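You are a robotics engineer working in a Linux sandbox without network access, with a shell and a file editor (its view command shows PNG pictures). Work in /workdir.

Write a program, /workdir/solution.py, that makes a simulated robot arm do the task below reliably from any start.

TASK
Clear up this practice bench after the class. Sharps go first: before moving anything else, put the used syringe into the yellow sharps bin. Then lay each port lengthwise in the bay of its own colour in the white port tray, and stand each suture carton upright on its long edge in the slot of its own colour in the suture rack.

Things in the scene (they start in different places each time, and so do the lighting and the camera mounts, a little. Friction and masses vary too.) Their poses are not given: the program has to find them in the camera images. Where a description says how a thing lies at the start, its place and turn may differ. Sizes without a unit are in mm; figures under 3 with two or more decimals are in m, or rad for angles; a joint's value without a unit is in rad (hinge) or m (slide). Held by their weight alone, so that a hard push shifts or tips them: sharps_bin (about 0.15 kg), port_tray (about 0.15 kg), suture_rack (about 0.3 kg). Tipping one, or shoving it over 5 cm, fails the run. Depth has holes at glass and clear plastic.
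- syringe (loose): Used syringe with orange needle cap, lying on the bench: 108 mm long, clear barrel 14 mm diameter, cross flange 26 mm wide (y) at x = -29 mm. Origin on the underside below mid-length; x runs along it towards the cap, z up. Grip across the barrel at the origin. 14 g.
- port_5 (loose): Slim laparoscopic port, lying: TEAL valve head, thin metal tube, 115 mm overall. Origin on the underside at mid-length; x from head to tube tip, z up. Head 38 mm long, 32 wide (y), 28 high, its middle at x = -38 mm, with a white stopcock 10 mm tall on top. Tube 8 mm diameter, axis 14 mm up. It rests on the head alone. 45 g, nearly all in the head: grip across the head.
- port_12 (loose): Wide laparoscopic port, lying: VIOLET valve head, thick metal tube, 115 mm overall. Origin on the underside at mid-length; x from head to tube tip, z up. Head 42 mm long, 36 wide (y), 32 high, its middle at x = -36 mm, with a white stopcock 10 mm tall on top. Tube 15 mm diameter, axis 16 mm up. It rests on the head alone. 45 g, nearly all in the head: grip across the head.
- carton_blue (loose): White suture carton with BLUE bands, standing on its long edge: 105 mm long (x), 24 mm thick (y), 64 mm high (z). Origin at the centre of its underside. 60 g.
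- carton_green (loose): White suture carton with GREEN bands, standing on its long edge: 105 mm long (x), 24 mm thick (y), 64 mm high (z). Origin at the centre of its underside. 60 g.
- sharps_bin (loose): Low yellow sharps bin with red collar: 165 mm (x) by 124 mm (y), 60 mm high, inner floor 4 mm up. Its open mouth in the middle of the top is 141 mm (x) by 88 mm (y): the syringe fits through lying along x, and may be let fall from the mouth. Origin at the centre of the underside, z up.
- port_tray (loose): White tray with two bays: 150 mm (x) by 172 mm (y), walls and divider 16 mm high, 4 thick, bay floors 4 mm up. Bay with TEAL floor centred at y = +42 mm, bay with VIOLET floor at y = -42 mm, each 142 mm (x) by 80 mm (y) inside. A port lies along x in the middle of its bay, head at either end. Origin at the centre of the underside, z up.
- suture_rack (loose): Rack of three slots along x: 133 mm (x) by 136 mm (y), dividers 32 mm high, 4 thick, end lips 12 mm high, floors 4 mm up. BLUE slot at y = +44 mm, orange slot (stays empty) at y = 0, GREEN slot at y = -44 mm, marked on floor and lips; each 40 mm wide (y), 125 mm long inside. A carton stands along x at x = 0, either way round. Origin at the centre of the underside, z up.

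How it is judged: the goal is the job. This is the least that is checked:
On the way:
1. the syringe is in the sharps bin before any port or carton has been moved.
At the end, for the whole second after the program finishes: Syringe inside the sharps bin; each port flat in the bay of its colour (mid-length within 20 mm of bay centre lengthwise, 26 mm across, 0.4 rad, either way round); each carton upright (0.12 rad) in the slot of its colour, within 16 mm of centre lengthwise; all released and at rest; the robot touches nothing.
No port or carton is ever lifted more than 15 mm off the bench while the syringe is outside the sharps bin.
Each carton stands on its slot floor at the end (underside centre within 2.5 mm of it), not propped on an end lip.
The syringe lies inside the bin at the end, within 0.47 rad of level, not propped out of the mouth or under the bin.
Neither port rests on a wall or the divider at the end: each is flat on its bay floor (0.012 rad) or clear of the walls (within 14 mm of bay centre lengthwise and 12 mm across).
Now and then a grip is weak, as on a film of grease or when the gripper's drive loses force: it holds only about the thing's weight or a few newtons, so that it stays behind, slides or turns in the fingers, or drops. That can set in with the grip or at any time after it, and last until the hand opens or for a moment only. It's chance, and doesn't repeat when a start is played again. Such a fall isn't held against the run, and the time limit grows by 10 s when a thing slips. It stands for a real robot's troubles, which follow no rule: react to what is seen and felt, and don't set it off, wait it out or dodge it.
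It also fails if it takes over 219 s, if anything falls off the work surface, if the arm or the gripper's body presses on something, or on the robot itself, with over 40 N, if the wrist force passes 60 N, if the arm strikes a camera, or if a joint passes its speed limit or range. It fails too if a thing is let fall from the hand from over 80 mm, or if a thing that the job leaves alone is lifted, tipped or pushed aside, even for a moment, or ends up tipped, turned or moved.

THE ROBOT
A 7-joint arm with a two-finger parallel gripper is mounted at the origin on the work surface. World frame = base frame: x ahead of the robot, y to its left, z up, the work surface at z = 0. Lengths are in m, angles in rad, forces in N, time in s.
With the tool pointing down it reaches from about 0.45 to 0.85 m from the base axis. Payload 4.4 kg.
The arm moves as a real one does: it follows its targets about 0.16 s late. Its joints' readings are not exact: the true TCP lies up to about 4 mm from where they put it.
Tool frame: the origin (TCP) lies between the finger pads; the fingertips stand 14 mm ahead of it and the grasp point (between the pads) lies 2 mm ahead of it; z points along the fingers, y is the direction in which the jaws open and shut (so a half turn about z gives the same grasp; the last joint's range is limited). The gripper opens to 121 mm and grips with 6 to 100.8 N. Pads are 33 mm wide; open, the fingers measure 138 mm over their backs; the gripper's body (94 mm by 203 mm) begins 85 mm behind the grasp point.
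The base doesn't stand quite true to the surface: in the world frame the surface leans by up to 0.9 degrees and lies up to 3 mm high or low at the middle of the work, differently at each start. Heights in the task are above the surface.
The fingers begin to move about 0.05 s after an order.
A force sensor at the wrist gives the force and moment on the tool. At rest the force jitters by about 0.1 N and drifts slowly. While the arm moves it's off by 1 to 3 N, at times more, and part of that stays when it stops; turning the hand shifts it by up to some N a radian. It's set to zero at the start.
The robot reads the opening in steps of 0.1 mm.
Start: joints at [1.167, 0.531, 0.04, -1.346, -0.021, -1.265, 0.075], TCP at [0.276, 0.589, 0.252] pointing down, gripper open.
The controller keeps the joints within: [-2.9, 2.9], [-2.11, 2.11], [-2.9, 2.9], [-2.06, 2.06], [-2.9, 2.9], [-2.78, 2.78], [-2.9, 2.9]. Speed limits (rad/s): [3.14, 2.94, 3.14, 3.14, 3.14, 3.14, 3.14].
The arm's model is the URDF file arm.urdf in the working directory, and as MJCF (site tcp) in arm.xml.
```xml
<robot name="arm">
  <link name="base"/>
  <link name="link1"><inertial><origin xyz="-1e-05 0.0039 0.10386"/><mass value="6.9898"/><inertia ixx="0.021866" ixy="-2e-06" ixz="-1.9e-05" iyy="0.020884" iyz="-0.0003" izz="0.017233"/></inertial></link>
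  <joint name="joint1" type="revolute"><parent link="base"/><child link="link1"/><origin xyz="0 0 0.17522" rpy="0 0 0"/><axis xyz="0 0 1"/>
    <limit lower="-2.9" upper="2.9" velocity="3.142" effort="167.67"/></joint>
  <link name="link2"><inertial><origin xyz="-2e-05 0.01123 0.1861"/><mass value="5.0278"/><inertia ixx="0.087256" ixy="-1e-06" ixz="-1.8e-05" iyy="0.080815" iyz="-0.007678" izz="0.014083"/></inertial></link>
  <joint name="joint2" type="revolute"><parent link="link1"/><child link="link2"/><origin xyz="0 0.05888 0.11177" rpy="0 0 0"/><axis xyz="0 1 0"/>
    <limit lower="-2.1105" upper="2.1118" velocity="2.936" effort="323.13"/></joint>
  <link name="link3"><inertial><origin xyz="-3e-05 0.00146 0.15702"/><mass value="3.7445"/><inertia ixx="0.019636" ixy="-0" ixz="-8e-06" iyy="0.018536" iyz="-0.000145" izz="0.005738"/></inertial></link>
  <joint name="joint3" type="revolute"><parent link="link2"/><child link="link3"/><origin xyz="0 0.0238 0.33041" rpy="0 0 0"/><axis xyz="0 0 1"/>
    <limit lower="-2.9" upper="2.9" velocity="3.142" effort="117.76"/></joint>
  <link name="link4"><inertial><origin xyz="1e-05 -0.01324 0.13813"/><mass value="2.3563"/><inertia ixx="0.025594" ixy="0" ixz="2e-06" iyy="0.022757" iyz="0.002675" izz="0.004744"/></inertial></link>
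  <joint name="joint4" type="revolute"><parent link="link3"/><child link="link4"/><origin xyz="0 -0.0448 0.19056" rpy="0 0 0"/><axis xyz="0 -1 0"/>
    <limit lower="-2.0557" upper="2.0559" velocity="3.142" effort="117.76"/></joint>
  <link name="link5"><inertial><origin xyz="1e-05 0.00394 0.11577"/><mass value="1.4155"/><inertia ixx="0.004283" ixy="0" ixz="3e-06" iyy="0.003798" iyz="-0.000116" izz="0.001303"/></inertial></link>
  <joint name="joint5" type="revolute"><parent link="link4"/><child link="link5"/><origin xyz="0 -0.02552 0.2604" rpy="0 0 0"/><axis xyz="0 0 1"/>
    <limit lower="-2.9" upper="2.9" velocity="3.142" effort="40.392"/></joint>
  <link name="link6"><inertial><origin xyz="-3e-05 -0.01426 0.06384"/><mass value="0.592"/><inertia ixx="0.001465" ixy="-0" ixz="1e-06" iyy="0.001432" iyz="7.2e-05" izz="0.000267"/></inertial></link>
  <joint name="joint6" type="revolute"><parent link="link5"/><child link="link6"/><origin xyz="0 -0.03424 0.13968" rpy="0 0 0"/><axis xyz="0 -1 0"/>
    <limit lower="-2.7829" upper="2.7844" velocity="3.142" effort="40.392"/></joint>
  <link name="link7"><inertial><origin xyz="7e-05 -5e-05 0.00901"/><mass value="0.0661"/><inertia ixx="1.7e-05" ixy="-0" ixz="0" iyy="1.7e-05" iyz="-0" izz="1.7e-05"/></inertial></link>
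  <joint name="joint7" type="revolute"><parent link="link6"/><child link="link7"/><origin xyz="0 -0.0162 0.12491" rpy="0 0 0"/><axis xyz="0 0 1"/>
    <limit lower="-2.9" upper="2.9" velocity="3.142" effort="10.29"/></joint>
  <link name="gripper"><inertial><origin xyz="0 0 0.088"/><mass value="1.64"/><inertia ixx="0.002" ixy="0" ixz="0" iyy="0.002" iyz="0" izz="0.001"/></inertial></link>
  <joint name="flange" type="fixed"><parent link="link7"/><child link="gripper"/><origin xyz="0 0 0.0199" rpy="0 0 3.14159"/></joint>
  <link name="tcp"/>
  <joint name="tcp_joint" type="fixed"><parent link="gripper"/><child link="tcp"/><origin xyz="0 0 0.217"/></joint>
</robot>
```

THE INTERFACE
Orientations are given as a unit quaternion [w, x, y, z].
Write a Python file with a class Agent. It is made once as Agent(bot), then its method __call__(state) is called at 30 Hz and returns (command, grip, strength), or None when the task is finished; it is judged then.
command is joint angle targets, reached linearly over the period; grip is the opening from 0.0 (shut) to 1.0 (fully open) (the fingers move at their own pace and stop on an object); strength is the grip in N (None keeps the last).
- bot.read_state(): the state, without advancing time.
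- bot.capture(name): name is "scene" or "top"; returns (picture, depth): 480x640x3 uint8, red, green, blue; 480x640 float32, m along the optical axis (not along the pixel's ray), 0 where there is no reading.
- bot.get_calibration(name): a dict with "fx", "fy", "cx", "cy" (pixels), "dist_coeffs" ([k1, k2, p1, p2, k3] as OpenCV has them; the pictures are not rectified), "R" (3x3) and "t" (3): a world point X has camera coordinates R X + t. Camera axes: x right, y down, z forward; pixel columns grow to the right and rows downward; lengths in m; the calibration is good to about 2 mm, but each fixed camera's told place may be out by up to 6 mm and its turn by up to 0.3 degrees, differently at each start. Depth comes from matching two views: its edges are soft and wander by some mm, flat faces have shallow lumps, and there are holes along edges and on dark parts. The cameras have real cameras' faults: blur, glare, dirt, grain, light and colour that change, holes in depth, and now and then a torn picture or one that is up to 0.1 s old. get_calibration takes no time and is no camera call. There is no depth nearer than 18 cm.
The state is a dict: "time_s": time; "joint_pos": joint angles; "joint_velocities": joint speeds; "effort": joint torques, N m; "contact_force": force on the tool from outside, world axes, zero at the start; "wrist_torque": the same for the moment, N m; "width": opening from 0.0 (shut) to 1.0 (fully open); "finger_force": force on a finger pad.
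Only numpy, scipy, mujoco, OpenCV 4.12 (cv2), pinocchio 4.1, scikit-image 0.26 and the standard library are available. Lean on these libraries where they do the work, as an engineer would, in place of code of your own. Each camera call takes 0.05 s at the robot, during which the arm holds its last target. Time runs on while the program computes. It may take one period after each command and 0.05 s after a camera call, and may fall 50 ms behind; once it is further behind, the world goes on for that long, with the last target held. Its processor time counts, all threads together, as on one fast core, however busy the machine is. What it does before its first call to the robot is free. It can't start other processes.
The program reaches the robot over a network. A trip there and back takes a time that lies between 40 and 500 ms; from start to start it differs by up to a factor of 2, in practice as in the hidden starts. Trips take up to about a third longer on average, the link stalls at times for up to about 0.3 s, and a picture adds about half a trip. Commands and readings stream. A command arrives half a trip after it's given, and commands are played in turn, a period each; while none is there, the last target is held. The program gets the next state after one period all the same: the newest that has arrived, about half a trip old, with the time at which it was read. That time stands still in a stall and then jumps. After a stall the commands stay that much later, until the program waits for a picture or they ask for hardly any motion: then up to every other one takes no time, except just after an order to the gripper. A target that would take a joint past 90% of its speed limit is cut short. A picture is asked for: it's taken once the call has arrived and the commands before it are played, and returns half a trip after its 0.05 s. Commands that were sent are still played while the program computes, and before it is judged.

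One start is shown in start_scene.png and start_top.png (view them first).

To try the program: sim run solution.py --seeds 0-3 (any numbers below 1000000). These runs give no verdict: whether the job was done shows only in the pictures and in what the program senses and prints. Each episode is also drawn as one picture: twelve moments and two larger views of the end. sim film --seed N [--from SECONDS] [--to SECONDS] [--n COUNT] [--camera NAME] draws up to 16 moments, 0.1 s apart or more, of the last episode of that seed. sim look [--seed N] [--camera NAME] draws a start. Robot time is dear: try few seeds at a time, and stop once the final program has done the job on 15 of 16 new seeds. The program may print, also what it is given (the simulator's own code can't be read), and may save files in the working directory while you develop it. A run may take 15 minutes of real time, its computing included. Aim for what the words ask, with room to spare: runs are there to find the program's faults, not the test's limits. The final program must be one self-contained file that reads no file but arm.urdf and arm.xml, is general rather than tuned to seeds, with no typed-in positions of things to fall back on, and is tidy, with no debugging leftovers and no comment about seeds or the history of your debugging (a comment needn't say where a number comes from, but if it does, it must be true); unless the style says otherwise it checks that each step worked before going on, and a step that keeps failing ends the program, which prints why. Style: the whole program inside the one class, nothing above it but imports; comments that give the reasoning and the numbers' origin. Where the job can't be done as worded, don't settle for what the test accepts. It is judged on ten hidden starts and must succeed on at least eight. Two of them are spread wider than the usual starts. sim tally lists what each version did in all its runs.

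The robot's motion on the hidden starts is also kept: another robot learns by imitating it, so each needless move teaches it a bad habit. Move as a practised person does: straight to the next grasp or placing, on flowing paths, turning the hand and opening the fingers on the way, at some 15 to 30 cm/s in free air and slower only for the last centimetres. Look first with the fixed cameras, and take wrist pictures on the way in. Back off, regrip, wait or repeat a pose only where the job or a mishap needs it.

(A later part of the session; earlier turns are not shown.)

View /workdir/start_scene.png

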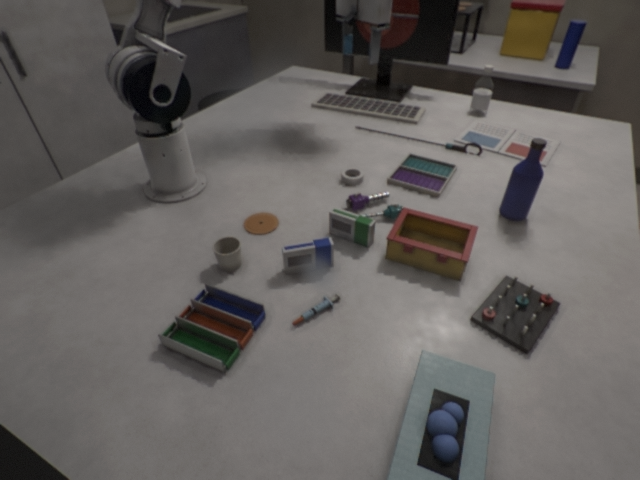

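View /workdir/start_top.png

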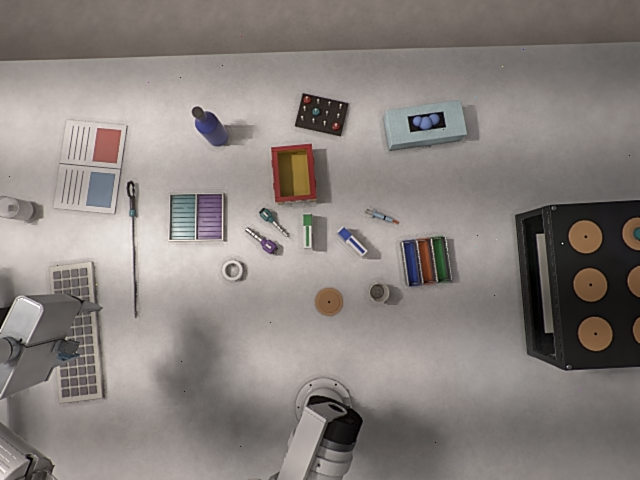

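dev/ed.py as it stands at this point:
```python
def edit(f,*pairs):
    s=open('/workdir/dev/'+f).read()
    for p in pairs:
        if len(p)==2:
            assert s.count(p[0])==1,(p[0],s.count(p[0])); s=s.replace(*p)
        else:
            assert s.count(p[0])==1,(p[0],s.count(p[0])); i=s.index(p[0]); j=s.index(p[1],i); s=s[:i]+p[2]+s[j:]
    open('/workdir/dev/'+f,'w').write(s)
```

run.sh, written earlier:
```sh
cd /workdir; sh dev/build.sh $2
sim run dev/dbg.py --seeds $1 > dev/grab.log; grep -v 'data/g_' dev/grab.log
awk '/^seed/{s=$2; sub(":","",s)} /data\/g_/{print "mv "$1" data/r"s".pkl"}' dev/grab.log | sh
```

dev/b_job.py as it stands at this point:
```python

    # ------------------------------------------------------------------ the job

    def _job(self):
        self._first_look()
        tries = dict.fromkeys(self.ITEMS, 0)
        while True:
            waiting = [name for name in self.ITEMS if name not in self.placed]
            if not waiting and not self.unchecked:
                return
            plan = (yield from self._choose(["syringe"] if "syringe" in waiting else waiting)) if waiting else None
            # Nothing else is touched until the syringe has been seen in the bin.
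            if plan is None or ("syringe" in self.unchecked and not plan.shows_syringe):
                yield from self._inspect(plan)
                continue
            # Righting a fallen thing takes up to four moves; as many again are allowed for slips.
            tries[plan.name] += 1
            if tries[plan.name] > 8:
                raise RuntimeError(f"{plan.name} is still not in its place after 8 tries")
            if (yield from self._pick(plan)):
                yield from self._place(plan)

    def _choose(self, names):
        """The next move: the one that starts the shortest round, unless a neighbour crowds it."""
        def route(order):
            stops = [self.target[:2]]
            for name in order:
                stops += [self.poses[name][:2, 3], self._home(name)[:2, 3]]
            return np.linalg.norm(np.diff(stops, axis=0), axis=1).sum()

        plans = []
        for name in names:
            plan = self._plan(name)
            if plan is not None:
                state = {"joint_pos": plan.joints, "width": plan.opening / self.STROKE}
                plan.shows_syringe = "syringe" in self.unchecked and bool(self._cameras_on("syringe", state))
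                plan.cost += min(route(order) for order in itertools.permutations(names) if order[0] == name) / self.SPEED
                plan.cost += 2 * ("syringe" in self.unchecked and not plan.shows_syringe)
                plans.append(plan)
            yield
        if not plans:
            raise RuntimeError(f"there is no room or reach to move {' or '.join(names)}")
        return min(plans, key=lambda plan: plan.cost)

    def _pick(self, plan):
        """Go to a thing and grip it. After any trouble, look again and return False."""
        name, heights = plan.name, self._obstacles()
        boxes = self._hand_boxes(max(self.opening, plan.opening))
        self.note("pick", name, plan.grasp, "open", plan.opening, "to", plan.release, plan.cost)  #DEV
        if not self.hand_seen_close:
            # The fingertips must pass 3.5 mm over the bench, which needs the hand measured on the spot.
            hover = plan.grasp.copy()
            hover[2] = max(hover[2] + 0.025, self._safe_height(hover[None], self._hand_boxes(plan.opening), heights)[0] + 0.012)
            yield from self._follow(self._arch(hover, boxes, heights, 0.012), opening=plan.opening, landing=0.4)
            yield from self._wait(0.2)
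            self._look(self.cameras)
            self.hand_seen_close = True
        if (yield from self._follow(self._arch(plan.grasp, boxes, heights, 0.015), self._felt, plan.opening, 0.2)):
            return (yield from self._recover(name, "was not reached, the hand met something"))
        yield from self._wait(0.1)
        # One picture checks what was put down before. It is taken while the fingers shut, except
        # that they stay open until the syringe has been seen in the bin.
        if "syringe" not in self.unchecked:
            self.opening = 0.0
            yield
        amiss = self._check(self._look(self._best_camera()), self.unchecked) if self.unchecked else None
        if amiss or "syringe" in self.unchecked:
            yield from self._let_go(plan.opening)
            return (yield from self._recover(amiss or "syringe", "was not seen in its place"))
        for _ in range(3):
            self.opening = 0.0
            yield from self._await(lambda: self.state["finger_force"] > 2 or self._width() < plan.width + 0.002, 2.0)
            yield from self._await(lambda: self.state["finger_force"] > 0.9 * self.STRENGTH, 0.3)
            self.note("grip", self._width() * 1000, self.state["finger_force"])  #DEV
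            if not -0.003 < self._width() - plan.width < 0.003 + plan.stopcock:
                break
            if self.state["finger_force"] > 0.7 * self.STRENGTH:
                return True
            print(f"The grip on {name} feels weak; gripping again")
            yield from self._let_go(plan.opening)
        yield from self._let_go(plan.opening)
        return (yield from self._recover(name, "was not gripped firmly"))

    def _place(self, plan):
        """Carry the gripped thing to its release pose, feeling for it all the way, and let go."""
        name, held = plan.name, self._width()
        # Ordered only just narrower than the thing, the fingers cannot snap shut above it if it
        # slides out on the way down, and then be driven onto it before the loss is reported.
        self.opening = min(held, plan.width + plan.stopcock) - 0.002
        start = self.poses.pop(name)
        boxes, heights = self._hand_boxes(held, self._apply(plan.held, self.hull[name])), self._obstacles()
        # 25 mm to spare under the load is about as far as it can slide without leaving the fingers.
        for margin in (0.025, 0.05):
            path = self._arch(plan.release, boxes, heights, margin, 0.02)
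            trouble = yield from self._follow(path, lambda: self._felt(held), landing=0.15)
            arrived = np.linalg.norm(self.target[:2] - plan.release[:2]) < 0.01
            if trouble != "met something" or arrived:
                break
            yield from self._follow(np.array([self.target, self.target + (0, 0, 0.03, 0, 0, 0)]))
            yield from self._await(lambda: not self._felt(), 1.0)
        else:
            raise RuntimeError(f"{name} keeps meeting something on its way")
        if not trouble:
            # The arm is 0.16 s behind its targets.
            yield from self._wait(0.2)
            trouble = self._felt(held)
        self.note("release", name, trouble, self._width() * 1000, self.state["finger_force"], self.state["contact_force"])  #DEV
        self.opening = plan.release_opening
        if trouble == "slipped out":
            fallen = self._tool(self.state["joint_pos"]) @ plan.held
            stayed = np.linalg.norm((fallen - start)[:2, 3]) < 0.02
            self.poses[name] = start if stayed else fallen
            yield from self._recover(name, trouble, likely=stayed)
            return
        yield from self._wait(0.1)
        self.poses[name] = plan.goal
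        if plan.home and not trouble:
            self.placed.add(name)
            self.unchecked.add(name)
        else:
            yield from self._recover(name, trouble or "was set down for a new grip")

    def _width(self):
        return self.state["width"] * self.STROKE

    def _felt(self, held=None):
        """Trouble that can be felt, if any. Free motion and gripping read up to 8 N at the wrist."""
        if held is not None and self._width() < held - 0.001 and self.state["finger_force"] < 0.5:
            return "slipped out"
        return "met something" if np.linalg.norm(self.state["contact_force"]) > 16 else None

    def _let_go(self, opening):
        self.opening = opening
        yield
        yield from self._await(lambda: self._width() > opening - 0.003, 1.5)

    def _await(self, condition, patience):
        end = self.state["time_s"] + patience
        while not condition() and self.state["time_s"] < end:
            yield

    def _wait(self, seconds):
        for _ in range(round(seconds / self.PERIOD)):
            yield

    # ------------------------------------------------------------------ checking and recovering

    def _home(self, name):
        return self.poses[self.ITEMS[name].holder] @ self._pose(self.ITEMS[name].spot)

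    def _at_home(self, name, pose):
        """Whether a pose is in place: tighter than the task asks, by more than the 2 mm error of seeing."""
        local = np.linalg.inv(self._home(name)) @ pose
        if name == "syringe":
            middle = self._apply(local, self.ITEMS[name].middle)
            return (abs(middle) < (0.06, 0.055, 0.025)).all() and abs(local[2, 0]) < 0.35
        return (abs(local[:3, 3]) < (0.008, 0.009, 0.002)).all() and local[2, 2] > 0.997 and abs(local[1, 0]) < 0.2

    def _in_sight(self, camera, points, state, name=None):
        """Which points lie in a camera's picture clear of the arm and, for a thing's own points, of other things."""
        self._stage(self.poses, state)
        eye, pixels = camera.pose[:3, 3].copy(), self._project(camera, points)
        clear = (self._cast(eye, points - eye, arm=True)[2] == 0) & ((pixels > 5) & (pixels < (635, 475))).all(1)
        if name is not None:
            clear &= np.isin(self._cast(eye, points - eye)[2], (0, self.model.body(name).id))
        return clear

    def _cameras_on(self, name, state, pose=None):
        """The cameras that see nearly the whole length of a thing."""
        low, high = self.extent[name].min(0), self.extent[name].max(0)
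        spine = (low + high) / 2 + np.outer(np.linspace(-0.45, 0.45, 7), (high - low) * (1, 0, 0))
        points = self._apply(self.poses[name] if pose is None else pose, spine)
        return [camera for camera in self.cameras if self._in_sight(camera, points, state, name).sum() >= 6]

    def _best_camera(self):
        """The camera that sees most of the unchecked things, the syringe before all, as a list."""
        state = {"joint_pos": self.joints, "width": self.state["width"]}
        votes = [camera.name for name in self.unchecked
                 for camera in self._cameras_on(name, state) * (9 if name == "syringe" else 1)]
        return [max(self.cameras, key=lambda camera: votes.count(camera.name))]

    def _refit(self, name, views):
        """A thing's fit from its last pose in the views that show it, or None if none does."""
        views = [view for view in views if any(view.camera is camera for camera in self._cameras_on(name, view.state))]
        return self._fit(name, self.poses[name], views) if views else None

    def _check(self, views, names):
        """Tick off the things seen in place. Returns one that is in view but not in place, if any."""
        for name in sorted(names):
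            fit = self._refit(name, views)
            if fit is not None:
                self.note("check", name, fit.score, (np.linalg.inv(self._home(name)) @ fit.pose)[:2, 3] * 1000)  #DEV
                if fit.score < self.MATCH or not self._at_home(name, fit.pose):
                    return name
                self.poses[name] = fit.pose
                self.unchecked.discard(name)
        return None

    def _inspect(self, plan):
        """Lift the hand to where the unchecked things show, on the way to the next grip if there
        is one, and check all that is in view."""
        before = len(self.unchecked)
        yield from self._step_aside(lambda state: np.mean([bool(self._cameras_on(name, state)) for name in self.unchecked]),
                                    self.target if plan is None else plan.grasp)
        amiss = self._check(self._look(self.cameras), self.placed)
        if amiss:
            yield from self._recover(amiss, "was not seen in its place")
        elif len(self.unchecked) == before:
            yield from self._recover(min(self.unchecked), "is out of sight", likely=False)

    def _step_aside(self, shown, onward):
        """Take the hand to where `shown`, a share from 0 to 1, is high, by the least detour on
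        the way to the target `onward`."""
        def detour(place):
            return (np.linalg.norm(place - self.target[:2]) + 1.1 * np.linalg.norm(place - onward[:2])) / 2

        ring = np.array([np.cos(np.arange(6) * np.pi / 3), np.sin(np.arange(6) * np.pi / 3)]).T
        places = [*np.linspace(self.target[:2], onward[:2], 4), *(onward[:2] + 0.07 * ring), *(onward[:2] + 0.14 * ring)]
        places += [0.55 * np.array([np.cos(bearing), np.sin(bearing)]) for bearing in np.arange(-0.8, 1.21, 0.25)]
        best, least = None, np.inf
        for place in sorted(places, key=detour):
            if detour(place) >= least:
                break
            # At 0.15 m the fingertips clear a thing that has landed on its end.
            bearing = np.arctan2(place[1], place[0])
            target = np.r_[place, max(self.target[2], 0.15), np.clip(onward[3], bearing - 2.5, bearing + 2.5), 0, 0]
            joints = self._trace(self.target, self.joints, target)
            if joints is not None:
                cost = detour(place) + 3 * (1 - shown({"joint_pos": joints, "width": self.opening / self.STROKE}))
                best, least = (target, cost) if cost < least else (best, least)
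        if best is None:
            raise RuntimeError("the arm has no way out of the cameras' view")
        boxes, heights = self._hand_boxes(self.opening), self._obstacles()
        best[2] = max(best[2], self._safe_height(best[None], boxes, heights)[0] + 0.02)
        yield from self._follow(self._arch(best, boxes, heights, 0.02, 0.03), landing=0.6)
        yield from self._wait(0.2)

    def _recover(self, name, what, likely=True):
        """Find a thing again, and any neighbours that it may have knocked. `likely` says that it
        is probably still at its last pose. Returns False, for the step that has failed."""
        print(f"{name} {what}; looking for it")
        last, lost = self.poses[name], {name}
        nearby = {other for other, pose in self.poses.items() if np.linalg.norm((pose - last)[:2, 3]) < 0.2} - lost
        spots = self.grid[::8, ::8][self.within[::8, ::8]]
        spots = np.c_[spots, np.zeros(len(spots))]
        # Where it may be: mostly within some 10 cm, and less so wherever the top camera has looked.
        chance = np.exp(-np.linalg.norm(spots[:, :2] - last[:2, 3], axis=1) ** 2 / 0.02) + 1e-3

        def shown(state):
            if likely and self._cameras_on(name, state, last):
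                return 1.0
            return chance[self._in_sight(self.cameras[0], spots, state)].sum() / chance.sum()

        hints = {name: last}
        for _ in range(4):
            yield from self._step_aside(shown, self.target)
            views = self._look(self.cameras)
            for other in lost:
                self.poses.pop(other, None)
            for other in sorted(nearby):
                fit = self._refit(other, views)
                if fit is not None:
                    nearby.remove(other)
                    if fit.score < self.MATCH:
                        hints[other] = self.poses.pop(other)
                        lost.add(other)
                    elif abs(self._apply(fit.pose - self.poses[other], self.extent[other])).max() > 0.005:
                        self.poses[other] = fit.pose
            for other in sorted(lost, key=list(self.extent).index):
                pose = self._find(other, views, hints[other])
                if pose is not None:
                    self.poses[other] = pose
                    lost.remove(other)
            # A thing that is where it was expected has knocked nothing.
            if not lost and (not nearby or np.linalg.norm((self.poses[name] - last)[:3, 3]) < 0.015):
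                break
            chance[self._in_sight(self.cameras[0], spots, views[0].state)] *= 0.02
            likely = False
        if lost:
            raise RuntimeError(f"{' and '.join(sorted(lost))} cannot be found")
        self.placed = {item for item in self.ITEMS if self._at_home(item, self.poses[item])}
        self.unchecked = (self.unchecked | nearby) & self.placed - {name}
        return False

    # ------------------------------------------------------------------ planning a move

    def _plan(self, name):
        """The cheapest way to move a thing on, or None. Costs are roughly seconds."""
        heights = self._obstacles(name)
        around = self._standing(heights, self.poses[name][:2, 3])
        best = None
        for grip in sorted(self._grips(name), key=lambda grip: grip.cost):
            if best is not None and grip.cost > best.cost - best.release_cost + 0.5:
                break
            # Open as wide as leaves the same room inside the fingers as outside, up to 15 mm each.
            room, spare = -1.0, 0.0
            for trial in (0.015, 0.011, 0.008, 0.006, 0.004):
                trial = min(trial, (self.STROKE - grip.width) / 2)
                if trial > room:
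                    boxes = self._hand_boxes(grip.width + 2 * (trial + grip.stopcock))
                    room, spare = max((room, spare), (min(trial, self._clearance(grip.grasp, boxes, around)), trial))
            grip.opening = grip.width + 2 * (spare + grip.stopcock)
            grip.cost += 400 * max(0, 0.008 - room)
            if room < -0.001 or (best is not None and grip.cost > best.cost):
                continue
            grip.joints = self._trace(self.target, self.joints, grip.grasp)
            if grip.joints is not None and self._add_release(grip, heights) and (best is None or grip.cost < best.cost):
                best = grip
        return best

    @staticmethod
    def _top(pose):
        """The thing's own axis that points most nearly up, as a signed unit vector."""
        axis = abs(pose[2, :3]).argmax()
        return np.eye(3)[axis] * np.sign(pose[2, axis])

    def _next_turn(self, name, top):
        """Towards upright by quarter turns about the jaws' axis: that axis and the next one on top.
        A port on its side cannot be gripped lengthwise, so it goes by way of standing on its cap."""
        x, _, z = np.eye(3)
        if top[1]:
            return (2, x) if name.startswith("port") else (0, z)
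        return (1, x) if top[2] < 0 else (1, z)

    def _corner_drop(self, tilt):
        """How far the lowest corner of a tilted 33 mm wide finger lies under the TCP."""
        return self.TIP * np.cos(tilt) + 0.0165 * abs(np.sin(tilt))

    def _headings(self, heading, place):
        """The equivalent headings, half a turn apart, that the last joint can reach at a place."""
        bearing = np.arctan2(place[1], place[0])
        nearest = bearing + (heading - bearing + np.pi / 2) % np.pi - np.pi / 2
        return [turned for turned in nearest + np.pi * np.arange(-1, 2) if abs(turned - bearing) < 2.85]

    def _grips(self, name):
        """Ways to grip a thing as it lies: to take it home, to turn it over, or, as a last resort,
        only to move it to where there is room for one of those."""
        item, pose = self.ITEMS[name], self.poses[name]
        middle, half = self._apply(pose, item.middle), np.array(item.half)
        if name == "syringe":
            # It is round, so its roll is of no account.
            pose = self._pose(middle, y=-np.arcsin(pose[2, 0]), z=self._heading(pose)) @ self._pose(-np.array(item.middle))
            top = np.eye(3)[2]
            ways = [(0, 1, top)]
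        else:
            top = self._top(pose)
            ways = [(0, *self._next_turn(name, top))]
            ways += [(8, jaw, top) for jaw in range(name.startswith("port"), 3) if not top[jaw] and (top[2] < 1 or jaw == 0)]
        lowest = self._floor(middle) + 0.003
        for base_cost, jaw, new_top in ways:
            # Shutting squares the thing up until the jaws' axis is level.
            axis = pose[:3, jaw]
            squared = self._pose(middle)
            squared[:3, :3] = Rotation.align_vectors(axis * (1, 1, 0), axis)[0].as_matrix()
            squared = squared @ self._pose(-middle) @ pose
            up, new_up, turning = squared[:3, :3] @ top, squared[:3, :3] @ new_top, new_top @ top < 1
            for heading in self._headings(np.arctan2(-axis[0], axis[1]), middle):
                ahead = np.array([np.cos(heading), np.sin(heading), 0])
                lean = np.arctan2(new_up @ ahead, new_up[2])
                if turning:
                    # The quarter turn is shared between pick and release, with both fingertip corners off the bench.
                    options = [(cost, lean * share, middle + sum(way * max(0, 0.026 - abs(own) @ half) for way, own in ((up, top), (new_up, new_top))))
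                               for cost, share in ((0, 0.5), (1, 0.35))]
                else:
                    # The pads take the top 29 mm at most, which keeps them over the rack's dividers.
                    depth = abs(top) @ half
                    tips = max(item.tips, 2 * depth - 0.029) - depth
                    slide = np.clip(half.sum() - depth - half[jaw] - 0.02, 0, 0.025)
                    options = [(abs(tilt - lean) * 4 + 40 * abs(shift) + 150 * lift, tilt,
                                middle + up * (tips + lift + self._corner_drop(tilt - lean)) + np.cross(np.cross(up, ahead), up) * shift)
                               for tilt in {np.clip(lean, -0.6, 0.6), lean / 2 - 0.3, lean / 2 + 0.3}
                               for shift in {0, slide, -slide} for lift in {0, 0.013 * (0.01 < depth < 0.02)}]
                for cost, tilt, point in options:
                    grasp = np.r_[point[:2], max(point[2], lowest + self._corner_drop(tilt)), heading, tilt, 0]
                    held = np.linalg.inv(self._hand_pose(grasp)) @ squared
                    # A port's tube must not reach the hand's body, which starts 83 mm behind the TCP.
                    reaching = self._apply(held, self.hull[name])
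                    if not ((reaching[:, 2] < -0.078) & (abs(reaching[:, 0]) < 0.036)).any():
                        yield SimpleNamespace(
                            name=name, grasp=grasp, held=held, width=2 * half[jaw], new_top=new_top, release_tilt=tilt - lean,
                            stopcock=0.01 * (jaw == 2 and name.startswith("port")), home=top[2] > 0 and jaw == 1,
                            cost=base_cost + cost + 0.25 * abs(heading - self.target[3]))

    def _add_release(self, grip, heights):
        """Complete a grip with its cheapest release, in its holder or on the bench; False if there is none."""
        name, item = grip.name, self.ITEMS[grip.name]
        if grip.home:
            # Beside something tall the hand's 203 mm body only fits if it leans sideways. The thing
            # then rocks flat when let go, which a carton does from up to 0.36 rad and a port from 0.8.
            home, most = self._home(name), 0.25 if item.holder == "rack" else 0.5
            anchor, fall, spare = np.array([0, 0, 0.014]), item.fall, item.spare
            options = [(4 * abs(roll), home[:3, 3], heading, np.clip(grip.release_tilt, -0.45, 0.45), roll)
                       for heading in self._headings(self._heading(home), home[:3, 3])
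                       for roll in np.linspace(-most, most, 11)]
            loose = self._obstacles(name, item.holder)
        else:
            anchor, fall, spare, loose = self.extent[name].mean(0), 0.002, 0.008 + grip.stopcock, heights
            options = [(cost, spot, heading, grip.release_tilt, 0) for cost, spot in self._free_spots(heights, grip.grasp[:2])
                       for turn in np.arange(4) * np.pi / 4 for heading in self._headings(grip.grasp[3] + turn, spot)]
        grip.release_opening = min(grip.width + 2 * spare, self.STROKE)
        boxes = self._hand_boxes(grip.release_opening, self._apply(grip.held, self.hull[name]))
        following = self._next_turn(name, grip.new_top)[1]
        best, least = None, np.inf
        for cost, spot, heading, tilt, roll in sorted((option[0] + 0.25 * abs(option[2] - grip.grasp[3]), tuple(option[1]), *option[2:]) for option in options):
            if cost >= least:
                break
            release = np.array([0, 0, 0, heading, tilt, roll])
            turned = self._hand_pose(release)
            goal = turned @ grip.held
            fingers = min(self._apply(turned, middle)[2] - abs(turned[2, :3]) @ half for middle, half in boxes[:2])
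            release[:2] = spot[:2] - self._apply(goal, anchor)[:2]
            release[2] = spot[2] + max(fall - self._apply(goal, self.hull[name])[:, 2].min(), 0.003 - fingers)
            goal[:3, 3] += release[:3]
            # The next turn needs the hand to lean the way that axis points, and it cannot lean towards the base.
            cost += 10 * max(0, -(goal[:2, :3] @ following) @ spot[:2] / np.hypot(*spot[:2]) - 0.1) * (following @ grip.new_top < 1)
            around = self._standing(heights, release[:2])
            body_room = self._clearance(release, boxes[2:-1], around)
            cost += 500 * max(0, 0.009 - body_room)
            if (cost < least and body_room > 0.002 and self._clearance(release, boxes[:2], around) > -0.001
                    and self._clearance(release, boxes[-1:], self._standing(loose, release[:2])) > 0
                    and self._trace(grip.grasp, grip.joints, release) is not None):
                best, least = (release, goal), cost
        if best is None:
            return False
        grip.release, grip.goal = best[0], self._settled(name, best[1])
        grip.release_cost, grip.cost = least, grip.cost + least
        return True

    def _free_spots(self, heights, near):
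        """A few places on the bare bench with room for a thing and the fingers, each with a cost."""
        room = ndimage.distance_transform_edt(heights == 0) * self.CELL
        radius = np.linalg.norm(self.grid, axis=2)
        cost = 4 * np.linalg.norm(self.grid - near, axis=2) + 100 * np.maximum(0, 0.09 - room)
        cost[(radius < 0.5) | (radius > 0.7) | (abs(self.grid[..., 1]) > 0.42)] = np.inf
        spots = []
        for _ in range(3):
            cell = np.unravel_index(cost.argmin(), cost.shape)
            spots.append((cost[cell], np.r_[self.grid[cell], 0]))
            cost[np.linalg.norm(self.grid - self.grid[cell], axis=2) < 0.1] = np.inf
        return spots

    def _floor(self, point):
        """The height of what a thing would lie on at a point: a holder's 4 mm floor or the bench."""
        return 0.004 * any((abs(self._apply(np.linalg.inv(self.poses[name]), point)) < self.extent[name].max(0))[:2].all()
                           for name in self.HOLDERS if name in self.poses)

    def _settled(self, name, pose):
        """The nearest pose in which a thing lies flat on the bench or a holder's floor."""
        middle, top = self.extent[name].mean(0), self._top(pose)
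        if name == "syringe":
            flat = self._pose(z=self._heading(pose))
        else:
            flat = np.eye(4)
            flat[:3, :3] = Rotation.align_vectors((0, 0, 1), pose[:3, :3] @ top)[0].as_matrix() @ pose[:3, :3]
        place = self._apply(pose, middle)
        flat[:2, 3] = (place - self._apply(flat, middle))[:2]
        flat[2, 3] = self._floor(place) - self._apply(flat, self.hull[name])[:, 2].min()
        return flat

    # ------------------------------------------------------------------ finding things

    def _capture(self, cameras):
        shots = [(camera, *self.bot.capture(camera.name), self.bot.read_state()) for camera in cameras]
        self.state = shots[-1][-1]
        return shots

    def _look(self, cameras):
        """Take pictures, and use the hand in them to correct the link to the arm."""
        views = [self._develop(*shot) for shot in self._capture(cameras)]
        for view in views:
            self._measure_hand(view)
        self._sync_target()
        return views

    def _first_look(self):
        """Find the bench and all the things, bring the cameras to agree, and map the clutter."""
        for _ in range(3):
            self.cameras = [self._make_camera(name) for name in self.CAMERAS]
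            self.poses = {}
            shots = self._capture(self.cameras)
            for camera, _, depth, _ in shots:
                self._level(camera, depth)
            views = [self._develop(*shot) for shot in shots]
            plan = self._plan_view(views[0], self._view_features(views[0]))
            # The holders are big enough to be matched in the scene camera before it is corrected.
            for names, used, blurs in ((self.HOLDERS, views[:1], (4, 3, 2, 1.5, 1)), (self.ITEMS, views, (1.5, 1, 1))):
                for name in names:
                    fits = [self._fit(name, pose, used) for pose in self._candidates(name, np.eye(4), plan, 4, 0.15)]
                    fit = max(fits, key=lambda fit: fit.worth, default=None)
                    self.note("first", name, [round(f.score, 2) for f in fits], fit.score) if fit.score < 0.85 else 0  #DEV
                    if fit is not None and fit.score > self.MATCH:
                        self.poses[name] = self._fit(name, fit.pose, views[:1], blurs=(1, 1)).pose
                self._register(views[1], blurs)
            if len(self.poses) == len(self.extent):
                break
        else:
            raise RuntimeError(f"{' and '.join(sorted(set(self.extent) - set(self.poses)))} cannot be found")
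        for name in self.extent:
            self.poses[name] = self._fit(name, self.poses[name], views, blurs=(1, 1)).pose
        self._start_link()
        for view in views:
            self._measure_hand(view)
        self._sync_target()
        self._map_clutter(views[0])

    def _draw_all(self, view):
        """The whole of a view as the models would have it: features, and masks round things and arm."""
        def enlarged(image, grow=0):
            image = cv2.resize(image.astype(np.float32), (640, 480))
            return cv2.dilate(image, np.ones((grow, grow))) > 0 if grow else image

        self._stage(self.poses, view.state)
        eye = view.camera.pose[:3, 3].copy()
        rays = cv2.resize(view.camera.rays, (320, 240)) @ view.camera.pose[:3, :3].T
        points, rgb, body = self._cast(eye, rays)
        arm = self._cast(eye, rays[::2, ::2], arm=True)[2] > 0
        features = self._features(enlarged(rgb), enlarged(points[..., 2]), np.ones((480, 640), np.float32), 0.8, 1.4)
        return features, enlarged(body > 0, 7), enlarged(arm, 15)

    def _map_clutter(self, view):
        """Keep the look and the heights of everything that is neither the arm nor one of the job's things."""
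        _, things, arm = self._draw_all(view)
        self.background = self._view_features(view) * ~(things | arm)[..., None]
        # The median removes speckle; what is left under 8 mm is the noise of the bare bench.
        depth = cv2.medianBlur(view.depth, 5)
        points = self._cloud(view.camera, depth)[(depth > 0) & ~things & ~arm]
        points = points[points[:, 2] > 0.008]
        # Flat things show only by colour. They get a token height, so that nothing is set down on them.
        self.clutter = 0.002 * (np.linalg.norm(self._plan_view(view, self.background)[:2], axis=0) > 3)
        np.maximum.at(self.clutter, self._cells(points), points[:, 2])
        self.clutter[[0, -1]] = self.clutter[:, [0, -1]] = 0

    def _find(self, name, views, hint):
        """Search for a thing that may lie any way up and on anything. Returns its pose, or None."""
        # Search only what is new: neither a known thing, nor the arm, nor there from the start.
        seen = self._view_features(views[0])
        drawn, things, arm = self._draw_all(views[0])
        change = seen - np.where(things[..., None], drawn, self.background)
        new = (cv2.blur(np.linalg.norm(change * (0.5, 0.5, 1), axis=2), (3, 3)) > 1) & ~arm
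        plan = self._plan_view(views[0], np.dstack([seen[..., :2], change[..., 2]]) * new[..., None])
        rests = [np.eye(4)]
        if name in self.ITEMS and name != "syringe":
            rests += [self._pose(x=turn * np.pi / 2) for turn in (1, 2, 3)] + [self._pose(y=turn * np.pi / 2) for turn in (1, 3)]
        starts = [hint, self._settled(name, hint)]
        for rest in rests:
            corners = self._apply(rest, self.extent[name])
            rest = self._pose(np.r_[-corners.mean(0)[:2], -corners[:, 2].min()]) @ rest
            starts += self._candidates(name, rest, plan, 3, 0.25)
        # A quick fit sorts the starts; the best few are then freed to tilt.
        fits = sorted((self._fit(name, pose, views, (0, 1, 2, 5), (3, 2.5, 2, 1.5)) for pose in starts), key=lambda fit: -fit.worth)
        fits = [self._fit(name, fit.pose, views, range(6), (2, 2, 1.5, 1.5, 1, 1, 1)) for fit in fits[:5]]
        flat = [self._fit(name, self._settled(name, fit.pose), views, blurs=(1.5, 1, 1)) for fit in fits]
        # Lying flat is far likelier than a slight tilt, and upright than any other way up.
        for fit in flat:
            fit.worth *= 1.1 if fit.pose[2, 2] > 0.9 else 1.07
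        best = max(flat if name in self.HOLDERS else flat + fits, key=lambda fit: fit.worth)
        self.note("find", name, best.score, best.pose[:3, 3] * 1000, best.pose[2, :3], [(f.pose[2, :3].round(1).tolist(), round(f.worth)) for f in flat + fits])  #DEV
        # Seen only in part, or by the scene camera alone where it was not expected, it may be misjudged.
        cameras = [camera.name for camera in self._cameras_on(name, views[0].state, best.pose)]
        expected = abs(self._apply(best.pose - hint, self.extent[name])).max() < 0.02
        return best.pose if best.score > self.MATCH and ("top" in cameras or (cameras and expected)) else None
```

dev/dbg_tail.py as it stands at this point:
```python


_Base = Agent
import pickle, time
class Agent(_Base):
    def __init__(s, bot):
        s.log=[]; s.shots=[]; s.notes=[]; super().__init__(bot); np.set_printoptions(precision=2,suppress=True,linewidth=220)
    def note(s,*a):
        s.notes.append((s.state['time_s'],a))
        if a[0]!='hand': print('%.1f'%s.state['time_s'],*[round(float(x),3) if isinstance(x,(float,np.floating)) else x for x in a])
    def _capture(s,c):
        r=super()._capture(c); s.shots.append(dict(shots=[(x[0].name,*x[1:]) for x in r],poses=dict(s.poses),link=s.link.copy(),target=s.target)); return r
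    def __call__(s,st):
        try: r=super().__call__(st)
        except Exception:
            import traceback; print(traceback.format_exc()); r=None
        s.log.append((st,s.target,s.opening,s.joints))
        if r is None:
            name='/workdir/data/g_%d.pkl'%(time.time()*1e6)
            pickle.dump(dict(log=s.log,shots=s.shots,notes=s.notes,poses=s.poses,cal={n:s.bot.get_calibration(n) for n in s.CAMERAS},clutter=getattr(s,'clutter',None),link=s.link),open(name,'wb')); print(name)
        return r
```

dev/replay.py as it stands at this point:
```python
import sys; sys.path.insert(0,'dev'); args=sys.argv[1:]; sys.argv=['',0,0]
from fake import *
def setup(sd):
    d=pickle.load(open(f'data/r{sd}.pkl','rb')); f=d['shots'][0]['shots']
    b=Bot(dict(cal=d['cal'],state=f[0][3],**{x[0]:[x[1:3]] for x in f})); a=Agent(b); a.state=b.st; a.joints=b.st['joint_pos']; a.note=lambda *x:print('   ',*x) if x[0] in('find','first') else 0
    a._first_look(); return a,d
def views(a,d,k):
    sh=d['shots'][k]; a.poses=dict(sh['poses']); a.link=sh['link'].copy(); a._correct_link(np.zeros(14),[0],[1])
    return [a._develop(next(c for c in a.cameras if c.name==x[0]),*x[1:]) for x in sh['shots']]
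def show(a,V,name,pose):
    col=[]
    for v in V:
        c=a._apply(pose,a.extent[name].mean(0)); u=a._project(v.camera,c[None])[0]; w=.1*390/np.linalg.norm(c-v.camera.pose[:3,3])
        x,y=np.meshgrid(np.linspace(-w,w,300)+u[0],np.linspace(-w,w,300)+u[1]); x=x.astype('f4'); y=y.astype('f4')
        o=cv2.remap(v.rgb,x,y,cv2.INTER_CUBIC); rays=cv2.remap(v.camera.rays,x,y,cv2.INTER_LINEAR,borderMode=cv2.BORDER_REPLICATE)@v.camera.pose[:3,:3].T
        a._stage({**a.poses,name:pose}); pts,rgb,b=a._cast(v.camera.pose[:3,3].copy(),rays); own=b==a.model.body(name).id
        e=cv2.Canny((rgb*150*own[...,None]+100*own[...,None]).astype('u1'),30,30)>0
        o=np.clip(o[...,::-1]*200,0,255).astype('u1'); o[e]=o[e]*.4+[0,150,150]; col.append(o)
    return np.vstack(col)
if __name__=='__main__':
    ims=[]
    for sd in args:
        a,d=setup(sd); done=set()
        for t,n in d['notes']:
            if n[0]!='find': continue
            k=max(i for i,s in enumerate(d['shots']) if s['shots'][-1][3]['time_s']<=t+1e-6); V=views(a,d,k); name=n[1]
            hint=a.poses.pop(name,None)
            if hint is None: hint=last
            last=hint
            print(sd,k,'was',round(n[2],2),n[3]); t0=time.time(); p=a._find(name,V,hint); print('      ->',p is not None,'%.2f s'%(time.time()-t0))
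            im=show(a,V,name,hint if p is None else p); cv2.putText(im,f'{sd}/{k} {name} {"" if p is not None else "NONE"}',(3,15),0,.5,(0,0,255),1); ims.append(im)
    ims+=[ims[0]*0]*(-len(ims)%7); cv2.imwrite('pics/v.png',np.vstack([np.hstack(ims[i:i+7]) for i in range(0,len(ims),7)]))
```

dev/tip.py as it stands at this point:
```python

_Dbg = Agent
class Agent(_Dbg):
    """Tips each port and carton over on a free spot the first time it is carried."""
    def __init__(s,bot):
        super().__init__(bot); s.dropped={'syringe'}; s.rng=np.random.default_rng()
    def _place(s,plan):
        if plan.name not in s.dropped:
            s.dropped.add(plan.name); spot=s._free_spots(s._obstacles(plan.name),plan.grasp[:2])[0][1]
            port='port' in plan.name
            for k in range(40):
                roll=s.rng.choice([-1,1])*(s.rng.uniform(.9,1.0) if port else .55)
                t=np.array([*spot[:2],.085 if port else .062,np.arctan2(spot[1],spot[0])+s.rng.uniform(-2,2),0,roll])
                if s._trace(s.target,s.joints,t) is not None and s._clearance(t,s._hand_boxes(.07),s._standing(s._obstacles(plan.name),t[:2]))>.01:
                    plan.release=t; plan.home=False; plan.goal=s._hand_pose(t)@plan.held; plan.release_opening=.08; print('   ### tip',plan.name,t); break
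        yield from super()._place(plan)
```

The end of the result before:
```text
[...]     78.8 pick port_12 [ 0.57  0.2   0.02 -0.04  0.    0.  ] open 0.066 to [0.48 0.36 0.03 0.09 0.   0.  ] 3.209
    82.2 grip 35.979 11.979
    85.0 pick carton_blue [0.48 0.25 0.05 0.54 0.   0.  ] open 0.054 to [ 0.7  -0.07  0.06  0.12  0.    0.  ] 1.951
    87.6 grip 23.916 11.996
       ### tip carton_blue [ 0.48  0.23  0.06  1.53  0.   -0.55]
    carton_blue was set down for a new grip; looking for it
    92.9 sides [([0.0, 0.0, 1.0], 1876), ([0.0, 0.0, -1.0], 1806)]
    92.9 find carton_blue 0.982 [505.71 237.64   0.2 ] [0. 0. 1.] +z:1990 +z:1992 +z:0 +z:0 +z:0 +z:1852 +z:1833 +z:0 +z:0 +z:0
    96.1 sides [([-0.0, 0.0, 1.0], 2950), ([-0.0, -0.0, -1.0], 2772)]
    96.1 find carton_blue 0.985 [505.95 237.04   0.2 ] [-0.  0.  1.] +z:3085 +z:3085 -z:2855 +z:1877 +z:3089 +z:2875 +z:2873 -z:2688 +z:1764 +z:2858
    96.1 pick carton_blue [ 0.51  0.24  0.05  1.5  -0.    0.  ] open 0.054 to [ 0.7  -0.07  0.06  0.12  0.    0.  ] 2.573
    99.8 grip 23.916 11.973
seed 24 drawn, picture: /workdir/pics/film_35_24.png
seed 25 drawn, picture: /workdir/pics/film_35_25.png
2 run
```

```bash
cd /workdir; rm -f data/r24.pkl data/r25.pkl data/g_*; python - <<'E'
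import sys; sys.path.insert(0,'dev'); from ed import edit
edit('b_job.py',
("found is not None and np.linalg.norm((found - last)[:3, 3]) < 0.012 and self._top(found) @ self._top(last) > 0:","found is not None and self._alike(name, found, last):"),
("    def _confirm(","    def _confirm(",'''    def _alike(self, name, pose, other):
        """Whether two poses have a thing on about the same spot and the same way up."""
        return np.linalg.norm(self._apply(pose - other, self.extent[name].mean(0))) < 0.02 and pose[2, :3] @ other[2, :3] > 0.8

'''),
("        if len(rests) > 1:\n            best = self._best_side","        self.note(\"find\"",'''        expected = self._alike(name, best.pose, hint)
        if expected and name.startswith("port") and hint[2, 0] > 0.99:
            # A port on its cap hardly shows its heading, so the one it was set down with stands.
            best = self._fit(name, hint, views, (0, 1))
        elif len(rests) > 1:
            best = self._best_side(name, best, views, any(best is fit for fit in flat))
'''),
("        expected = abs(self._apply(best.pose - hint, self.extent[name])).max() < 0.02\n",""),
("        self.poses[name] = plan.goal\n        if plan.home","        if plan.home","""        # Jaws that stayed wide across a rolled port have jammed on its edges instead of squaring it.
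        askew = np.linalg.inv(self._hand_pose(plan.grasp)) @ start
        jammed = width > plan.width + 0.003 and abs(askew[1, :3]).max() < 0.95
        self.poses[name] = self._settled(name, self._hand_pose(plan.release) @ (askew if jammed else plan.held))
"""),
("        name, held = plan.name, min(self._width(), plan.width)\n","        name, width = plan.name, self._width()\n        held = min(width, plan.width)\n"),
("self._hand_boxes(self._width(), self._apply","self._hand_boxes(width, self._apply"),
("best, least = (release, goal), cost","best, least = release, cost"),
("        grip.release, grip.goal = best[0], self._settled(name, best[1])\n        grip.release_cost, grip.cost = least, grip.cost + least","        grip.release, grip.release_cost, grip.cost = best, least, grip.cost + least"),
("            goal[:3, 3] += release[:3]\n",""),
)
edit('dbg_tail.py',("s.shots.append(dict(shots=[(x[0].name,*x[1:]) for x in r]","s.shots.append(dict(shots=[(x[0].name,cv2.imencode('.jpg',x[1],[cv2.IMWRITE_JPEG_QUALITY,97,cv2.IMWRITE_JPEG_SAMPLING_FACTOR,cv2.IMWRITE_JPEG_SAMPLING_FACTOR_444])[1],np.clip(x[2]*1e4,0,65000).astype('u2'),x[3]) for x in r]"))
edit('replay.py',("f=d['shots'][0]['shots']","unpack(d); f=d['shots'][0]['shots']"),("def setup(sd):","def unpack(d):\n    for s in d['shots']: s['shots']=[x if x[1].ndim==3 else (x[0],cv2.imdecode(x[1],1),x[2].astype('f4')/1e4,x[3]) for x in s['shots']]\ndef setup(sd):"))
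edit('tip.py',("(s.rng.uniform(.9,1.0) if port else .55)","(s.rng.uniform(1.1,1.25) if port else 1.15)"),(".085 if port else .062",".088"))
E
sed -i 's/^s.dropped={/XX/' dev/tip.py; sh dev/run.sh 24,26 dev/tip.py | grep -v "check\|release.*None"
```

```text
seed 24: stopped at 17.42 s: the arm or the gripper's body pressed on something with over 40 N (gripper body/arm wrist3 on specimen_cup_c2) (17.42 s, 1.52 s of it while the program computed)
  peaks (forces smoothed over 0.04 s; joint_speed as a share of its limit): {'wrist_N': 41.17, 'joint_speed': 0.36}
  printed:
    2.4 pick syringe [0.67 0.17 0.02 0.47 0.   0.  ] open 0.044 to [0.58 0.05 0.04 0.01 0.   0.  ] 2.784
    8.1 grip 13.741 12.006
    11.0 pick carton_blue [ 0.47 -0.22  0.05 -0.04  0.    0.  ] open 0.054 to [ 0.44 -0.42  0.06 -0.03  0.    0.  ] 8.913
    14.8 grip 23.916 11.971
       ### tip carton_blue [ 0.47 -0.22  0.09 -0.73  0.    1.15]
seed 26: ran (132.44 s, 9.82 s of it while the program computed)
  peaks (forces smoothed over 0.04 s; joint_speed as a share of its limit): {'wrist_N': 6.14, 'joint_speed': 0.71}
  printed:
    1.9 pick syringe [0.55 0.09 0.02 1.95 0.   0.  ] open 0.044 to [0.63 0.27 0.04 3.2  0.   0.  ] 3.143
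    7.1 grip 13.741 11.99
    10.2 pick carton_green [0.5  0.02 0.05 1.94 0.   0.  ] open 0.054 to [ 0.68 -0.1   0.06 -0.05  0.    0.  ] 7.354
    13.8 grip 23.916 11.965
       ### tip carton_green [ 0.5   0.02  0.09 -0.44  0.    1.15]
    carton_green was set down for a new grip; looking for it
    19.8 sides [([0.2, -0.8, 0.6], 1635), ([0.2, 0.8, -0.6], 1713)]
    19.8 find carton_green 0.925 [500.42  18.39  55.94] [ 0.2   0.76 -0.61] -y:663 -y:663 -y:1514 -y:1514
    22.6 sides [([-0.0, -0.0, 1.0], 2767), ([-0.0, 0.0, -1.0], 2610)]
    22.6 find carton_green 0.985 [503.93  33.14   0.2 ] [-0. -0.  1.] +z:2904 -z:2681 +z:2210 -z:1828 +z:2214 +z:2710 -z:2501 +z:2114 -z:1767 +z:1341
    22.6 pick carton_green [ 0.5   0.03  0.05 -0.46 -0.    0.  ] open 0.054 to [ 0.68 -0.1   0.06 -0.05  0.    0.  ] 6.401
    26.0 grip 23.916 12.852
    28.9 pick port_5 [ 0.49 -0.14  0.02 -0.82  0.    0.  ] open 0.062 to [ 0.47 -0.24  0.03 -0.11  0.    0.  ] 5.239
    31.8 grip 31.993 11.975
       ### tip port_5 [ 0.49 -0.11  0.09  0.04  0.   -1.23]
    port_5 was set down for a new grip; looking for it
    37.1 sides [([-0.3, 0.2, 0.9], 17), ([-0.3, 0.9, -0.2], 17), ([-0.3, -0.2, -0.9], 17), ([-0.3, -0.9, 0.2], 17)]
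    37.1 find port_5 0.457 [ 168.5  -699.73    6.39] [-0.31  0.2   0.93] -z:0 +y:0 +z:3 +z:4 +x:0 +x:4 +y:0 +z:5 +z:8 +x:7
    40.2 sides [([0.0, -1.0, 0.0], 1610), ([0.0, -0.0, 1.0], 1334), ([0.0, 1.0, 0.0], 1528), ([-0.0, 0.6, -0.8], 1423)]
    40.2 find port_5 0.971 [ 453.85 -145.03   16.  ] [ 0. -1.  0.] -y:1659 -z:1454 -y:1659 -z:1265 +y:1196 -y:1549 -z:1315 -y:1525 +y:1260 +y:926
    40.2 pick port_5 [ 0.49 -0.15  0.02  0.11  0.    0.  ] open 0.056 to [ 0.48 -0.07  0.02  1.68  0.    0.  ] 15.138
    43.9 grip 35.979 12.001
    port_5 was set down for a new grip; looking for it
    48.8 sides [([0.0, -1.0, 0.0], 900), ([0.0, -0.0, 1.0], 734), ([0.0, 1.0, 0.0], 853), ([-0.0, 0.6, -0.8], 758)]
    48.8 find port_5 0.971 [ 473.59 -111.52   16.  ] [ 0. -1.  0.] -y:929 -y:929 -z:0 +y:0 +z:0 -y:873 -y:873 -y:0 +y:0 +z:0
    48.8 pick port_5 [ 0.48 -0.08  0.03  1.74 -0.79  0.  ] open 0.078 to [ 0.49 -0.08  0.03  0.95  0.79  0.  ] 4.599
    51.8 grip 35.77 11.972
    port_5 was set down for a new grip; looking for it
    57.5 find port_5 0.966 [476.09 -74.41  57.5 ] [ 1. -0.  0.] +x:1059 +x:1059 +y:9 +y:0 -y:0 +x:1013 +x:1013 +y:17 +y:42 -y:0
    57.5 pick port_5 [ 0.5  -0.09  0.03 -0.62  0.79  0.  ] open 0.082 to [ 0.52 -0.06  0.03  0.95 -0.79  0.  ] 5.126
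    60.9 grip 31.888 11.952
    port_5 was set down for a new grip; looking for it
    67.2 sides [([0.0, 0.0, 1.0], 951), ([0.0, 1.0, 0.0], 855), ([-0.0, -0.6, -0.8], 447), ([0.0, -1.0, 0.0], 761)]
    67.2 find port_5 0.972 [500.23 -87.65   0.  ] [0. 0. 1.] +z:982 +z:982 +z:7 +z:2 +z:2 +z:920 +z:920 +z:0 +z:1 +z:4
    67.2 pick port_5 [ 0.52 -0.06  0.02  0.98 -0.    0.  ] open 0.062 to [ 0.47 -0.24  0.03 -0.11  0.    0.  ] 4.635
    69.8 grip 31.888 11.999
    72.5 pick carton_blue [ 0.58 -0.29  0.05  1.05  0.    0.  ] open 0.054 to [ 0.68 -0.01  0.06 -0.05  0.    0.  ] 4.13
    75.4 grip 23.916 11.404
       ### tip carton_blue [ 0.59 -0.29  0.09 -1.08  0.    1.15]
    carton_blue was set down for a new grip; looking for it
    81.7 sides [([-0.0, -0.0, 1.0], 61), ([-0.0, 0.0, -1.0], 61)]
    81.7 find carton_blue 0.208 [ 147.63 -710.56   64.2 ] [-0.  0. -1.] +x:0 +y:0 +y:0 +z:22 +z:0 +x:0 +y:0 +y:0 +z:9 +z:0
    84.9 sides [([0.0, 0.0, 1.0], 5200), ([0.0, 0.0, -1.0], 4720)]
    84.9 find carton_blue 0.988 [ 606.37 -290.77    0.2 ] [0. 0. 1.] +z:5474 -z:4856 +z:3928 -z:3090 +x:2173 +z:5133 -z:4539 +z:3675 -z:2902 +x:1483
    84.9 pick carton_blue [ 0.61 -0.29  0.05 -1.08 -0.    0.  ] open 0.054 to [ 0.68 -0.01  0.06 -0.05  0.    0.  ] 4.228
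    88.6 grip 23.916 11.175
    91.7 pick port_12 [0.66 0.09 0.02 0.35 0.   0.  ] open 0.066 to [ 0.39 -0.32  0.03 -0.11  0.    0.  ] 2.324
    94.2 grip 36.294 12.63
       ### tip port_12 [ 0.66  0.11  0.09 -0.79  0.    1.14]
    port_12 was set down for a new grip; looking for it
    100.1 sides [([0.0, 1.0, 0.0], 847), ([0.0, 0.6, -0.8], 661), ([0.0, -1.0, 0.0], 870), ([0.0, -0.0, 1.0], 851)]
    100.1 find port_12 0.893 [692.27 104.81  18.  ] [ 0. -1.  0.] +y:800 +y:800 +x:0 +x:0 -y:1 +y:162 +y:162 +x:13 +x:8 -y:4
    102.9 sides [([-0.0, -1.0, 0.0], 1986), ([-0.0, 0.0, 1.0], 1764), ([-0.0, 1.0, 0.0], 1929), ([-0.0, 0.6, -0.8], 1549)]
    102.9 find port_12 0.97 [707.06 107.07  18.  ] [-0. -1.  0.] -y:2056 +y:1985 -z:1817 -z:1815 +z:1837 -y:1943 +y:1849 -z:1563 -z:1776 +z:1738
    102.9 pick port_12 [ 0.69  0.14  0.03 -0.67  0.55  0.  ] open 0.082 to [ 0.52  0.04  0.03 -1.46 -1.02  0.  ] 4.458
    106.8 grip 39.86 11.982
    port_12 was set down for a new grip; looking for it
    112.8 find port_12 0.983 [498.86  29.35  57.5 ] [1. 0. 0.] +x:1471 +x:1471 +x:0 +x:0 +z:0 +x:1365 +x:1365 +x:5 +x:9 +z:0
    112.8 pick port_12 [0.52 0.03 0.03 0.12 0.79 0.  ] open 0.086 to [ 0.54  0.06  0.03  0.9  -0.79  0.  ] 2.04
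    116.6 grip 35.979 12.523
    port_12 was set down for a new grip; looking for it
    122.8 sides [([-0.0, 0.0, 1.0], 1026), ([-0.0, 1.0, 0.0], 947), ([-0.0, 0.6, -0.8], 775), ([-0.0, -1.0, 0.0], 876)]
    122.8 find port_12 0.95 [525.75  33.67   0.  ] [-0.  0.  1.] +z:1041 +z:1041 -y:0 +y:0 +z:0 +z:812 +z:812 -y:0 -x:22 +z:0
    122.8 pick port_12 [0.55 0.06 0.02 0.91 0.   0.  ] open 0.066 to [ 0.46 -0.32  0.03 -0.11  0.    0.  ] 1.626
    125.5 grip 35.979 11.991
seed 24 drawn, picture: /workdir/pics/film_37_24.png
seed 26 drawn, picture: /workdir/pics/film_37_26.png
2 run
mv: cannot stat '/workdir/data/g_1799219604664986.pkl': No such file or directory
```

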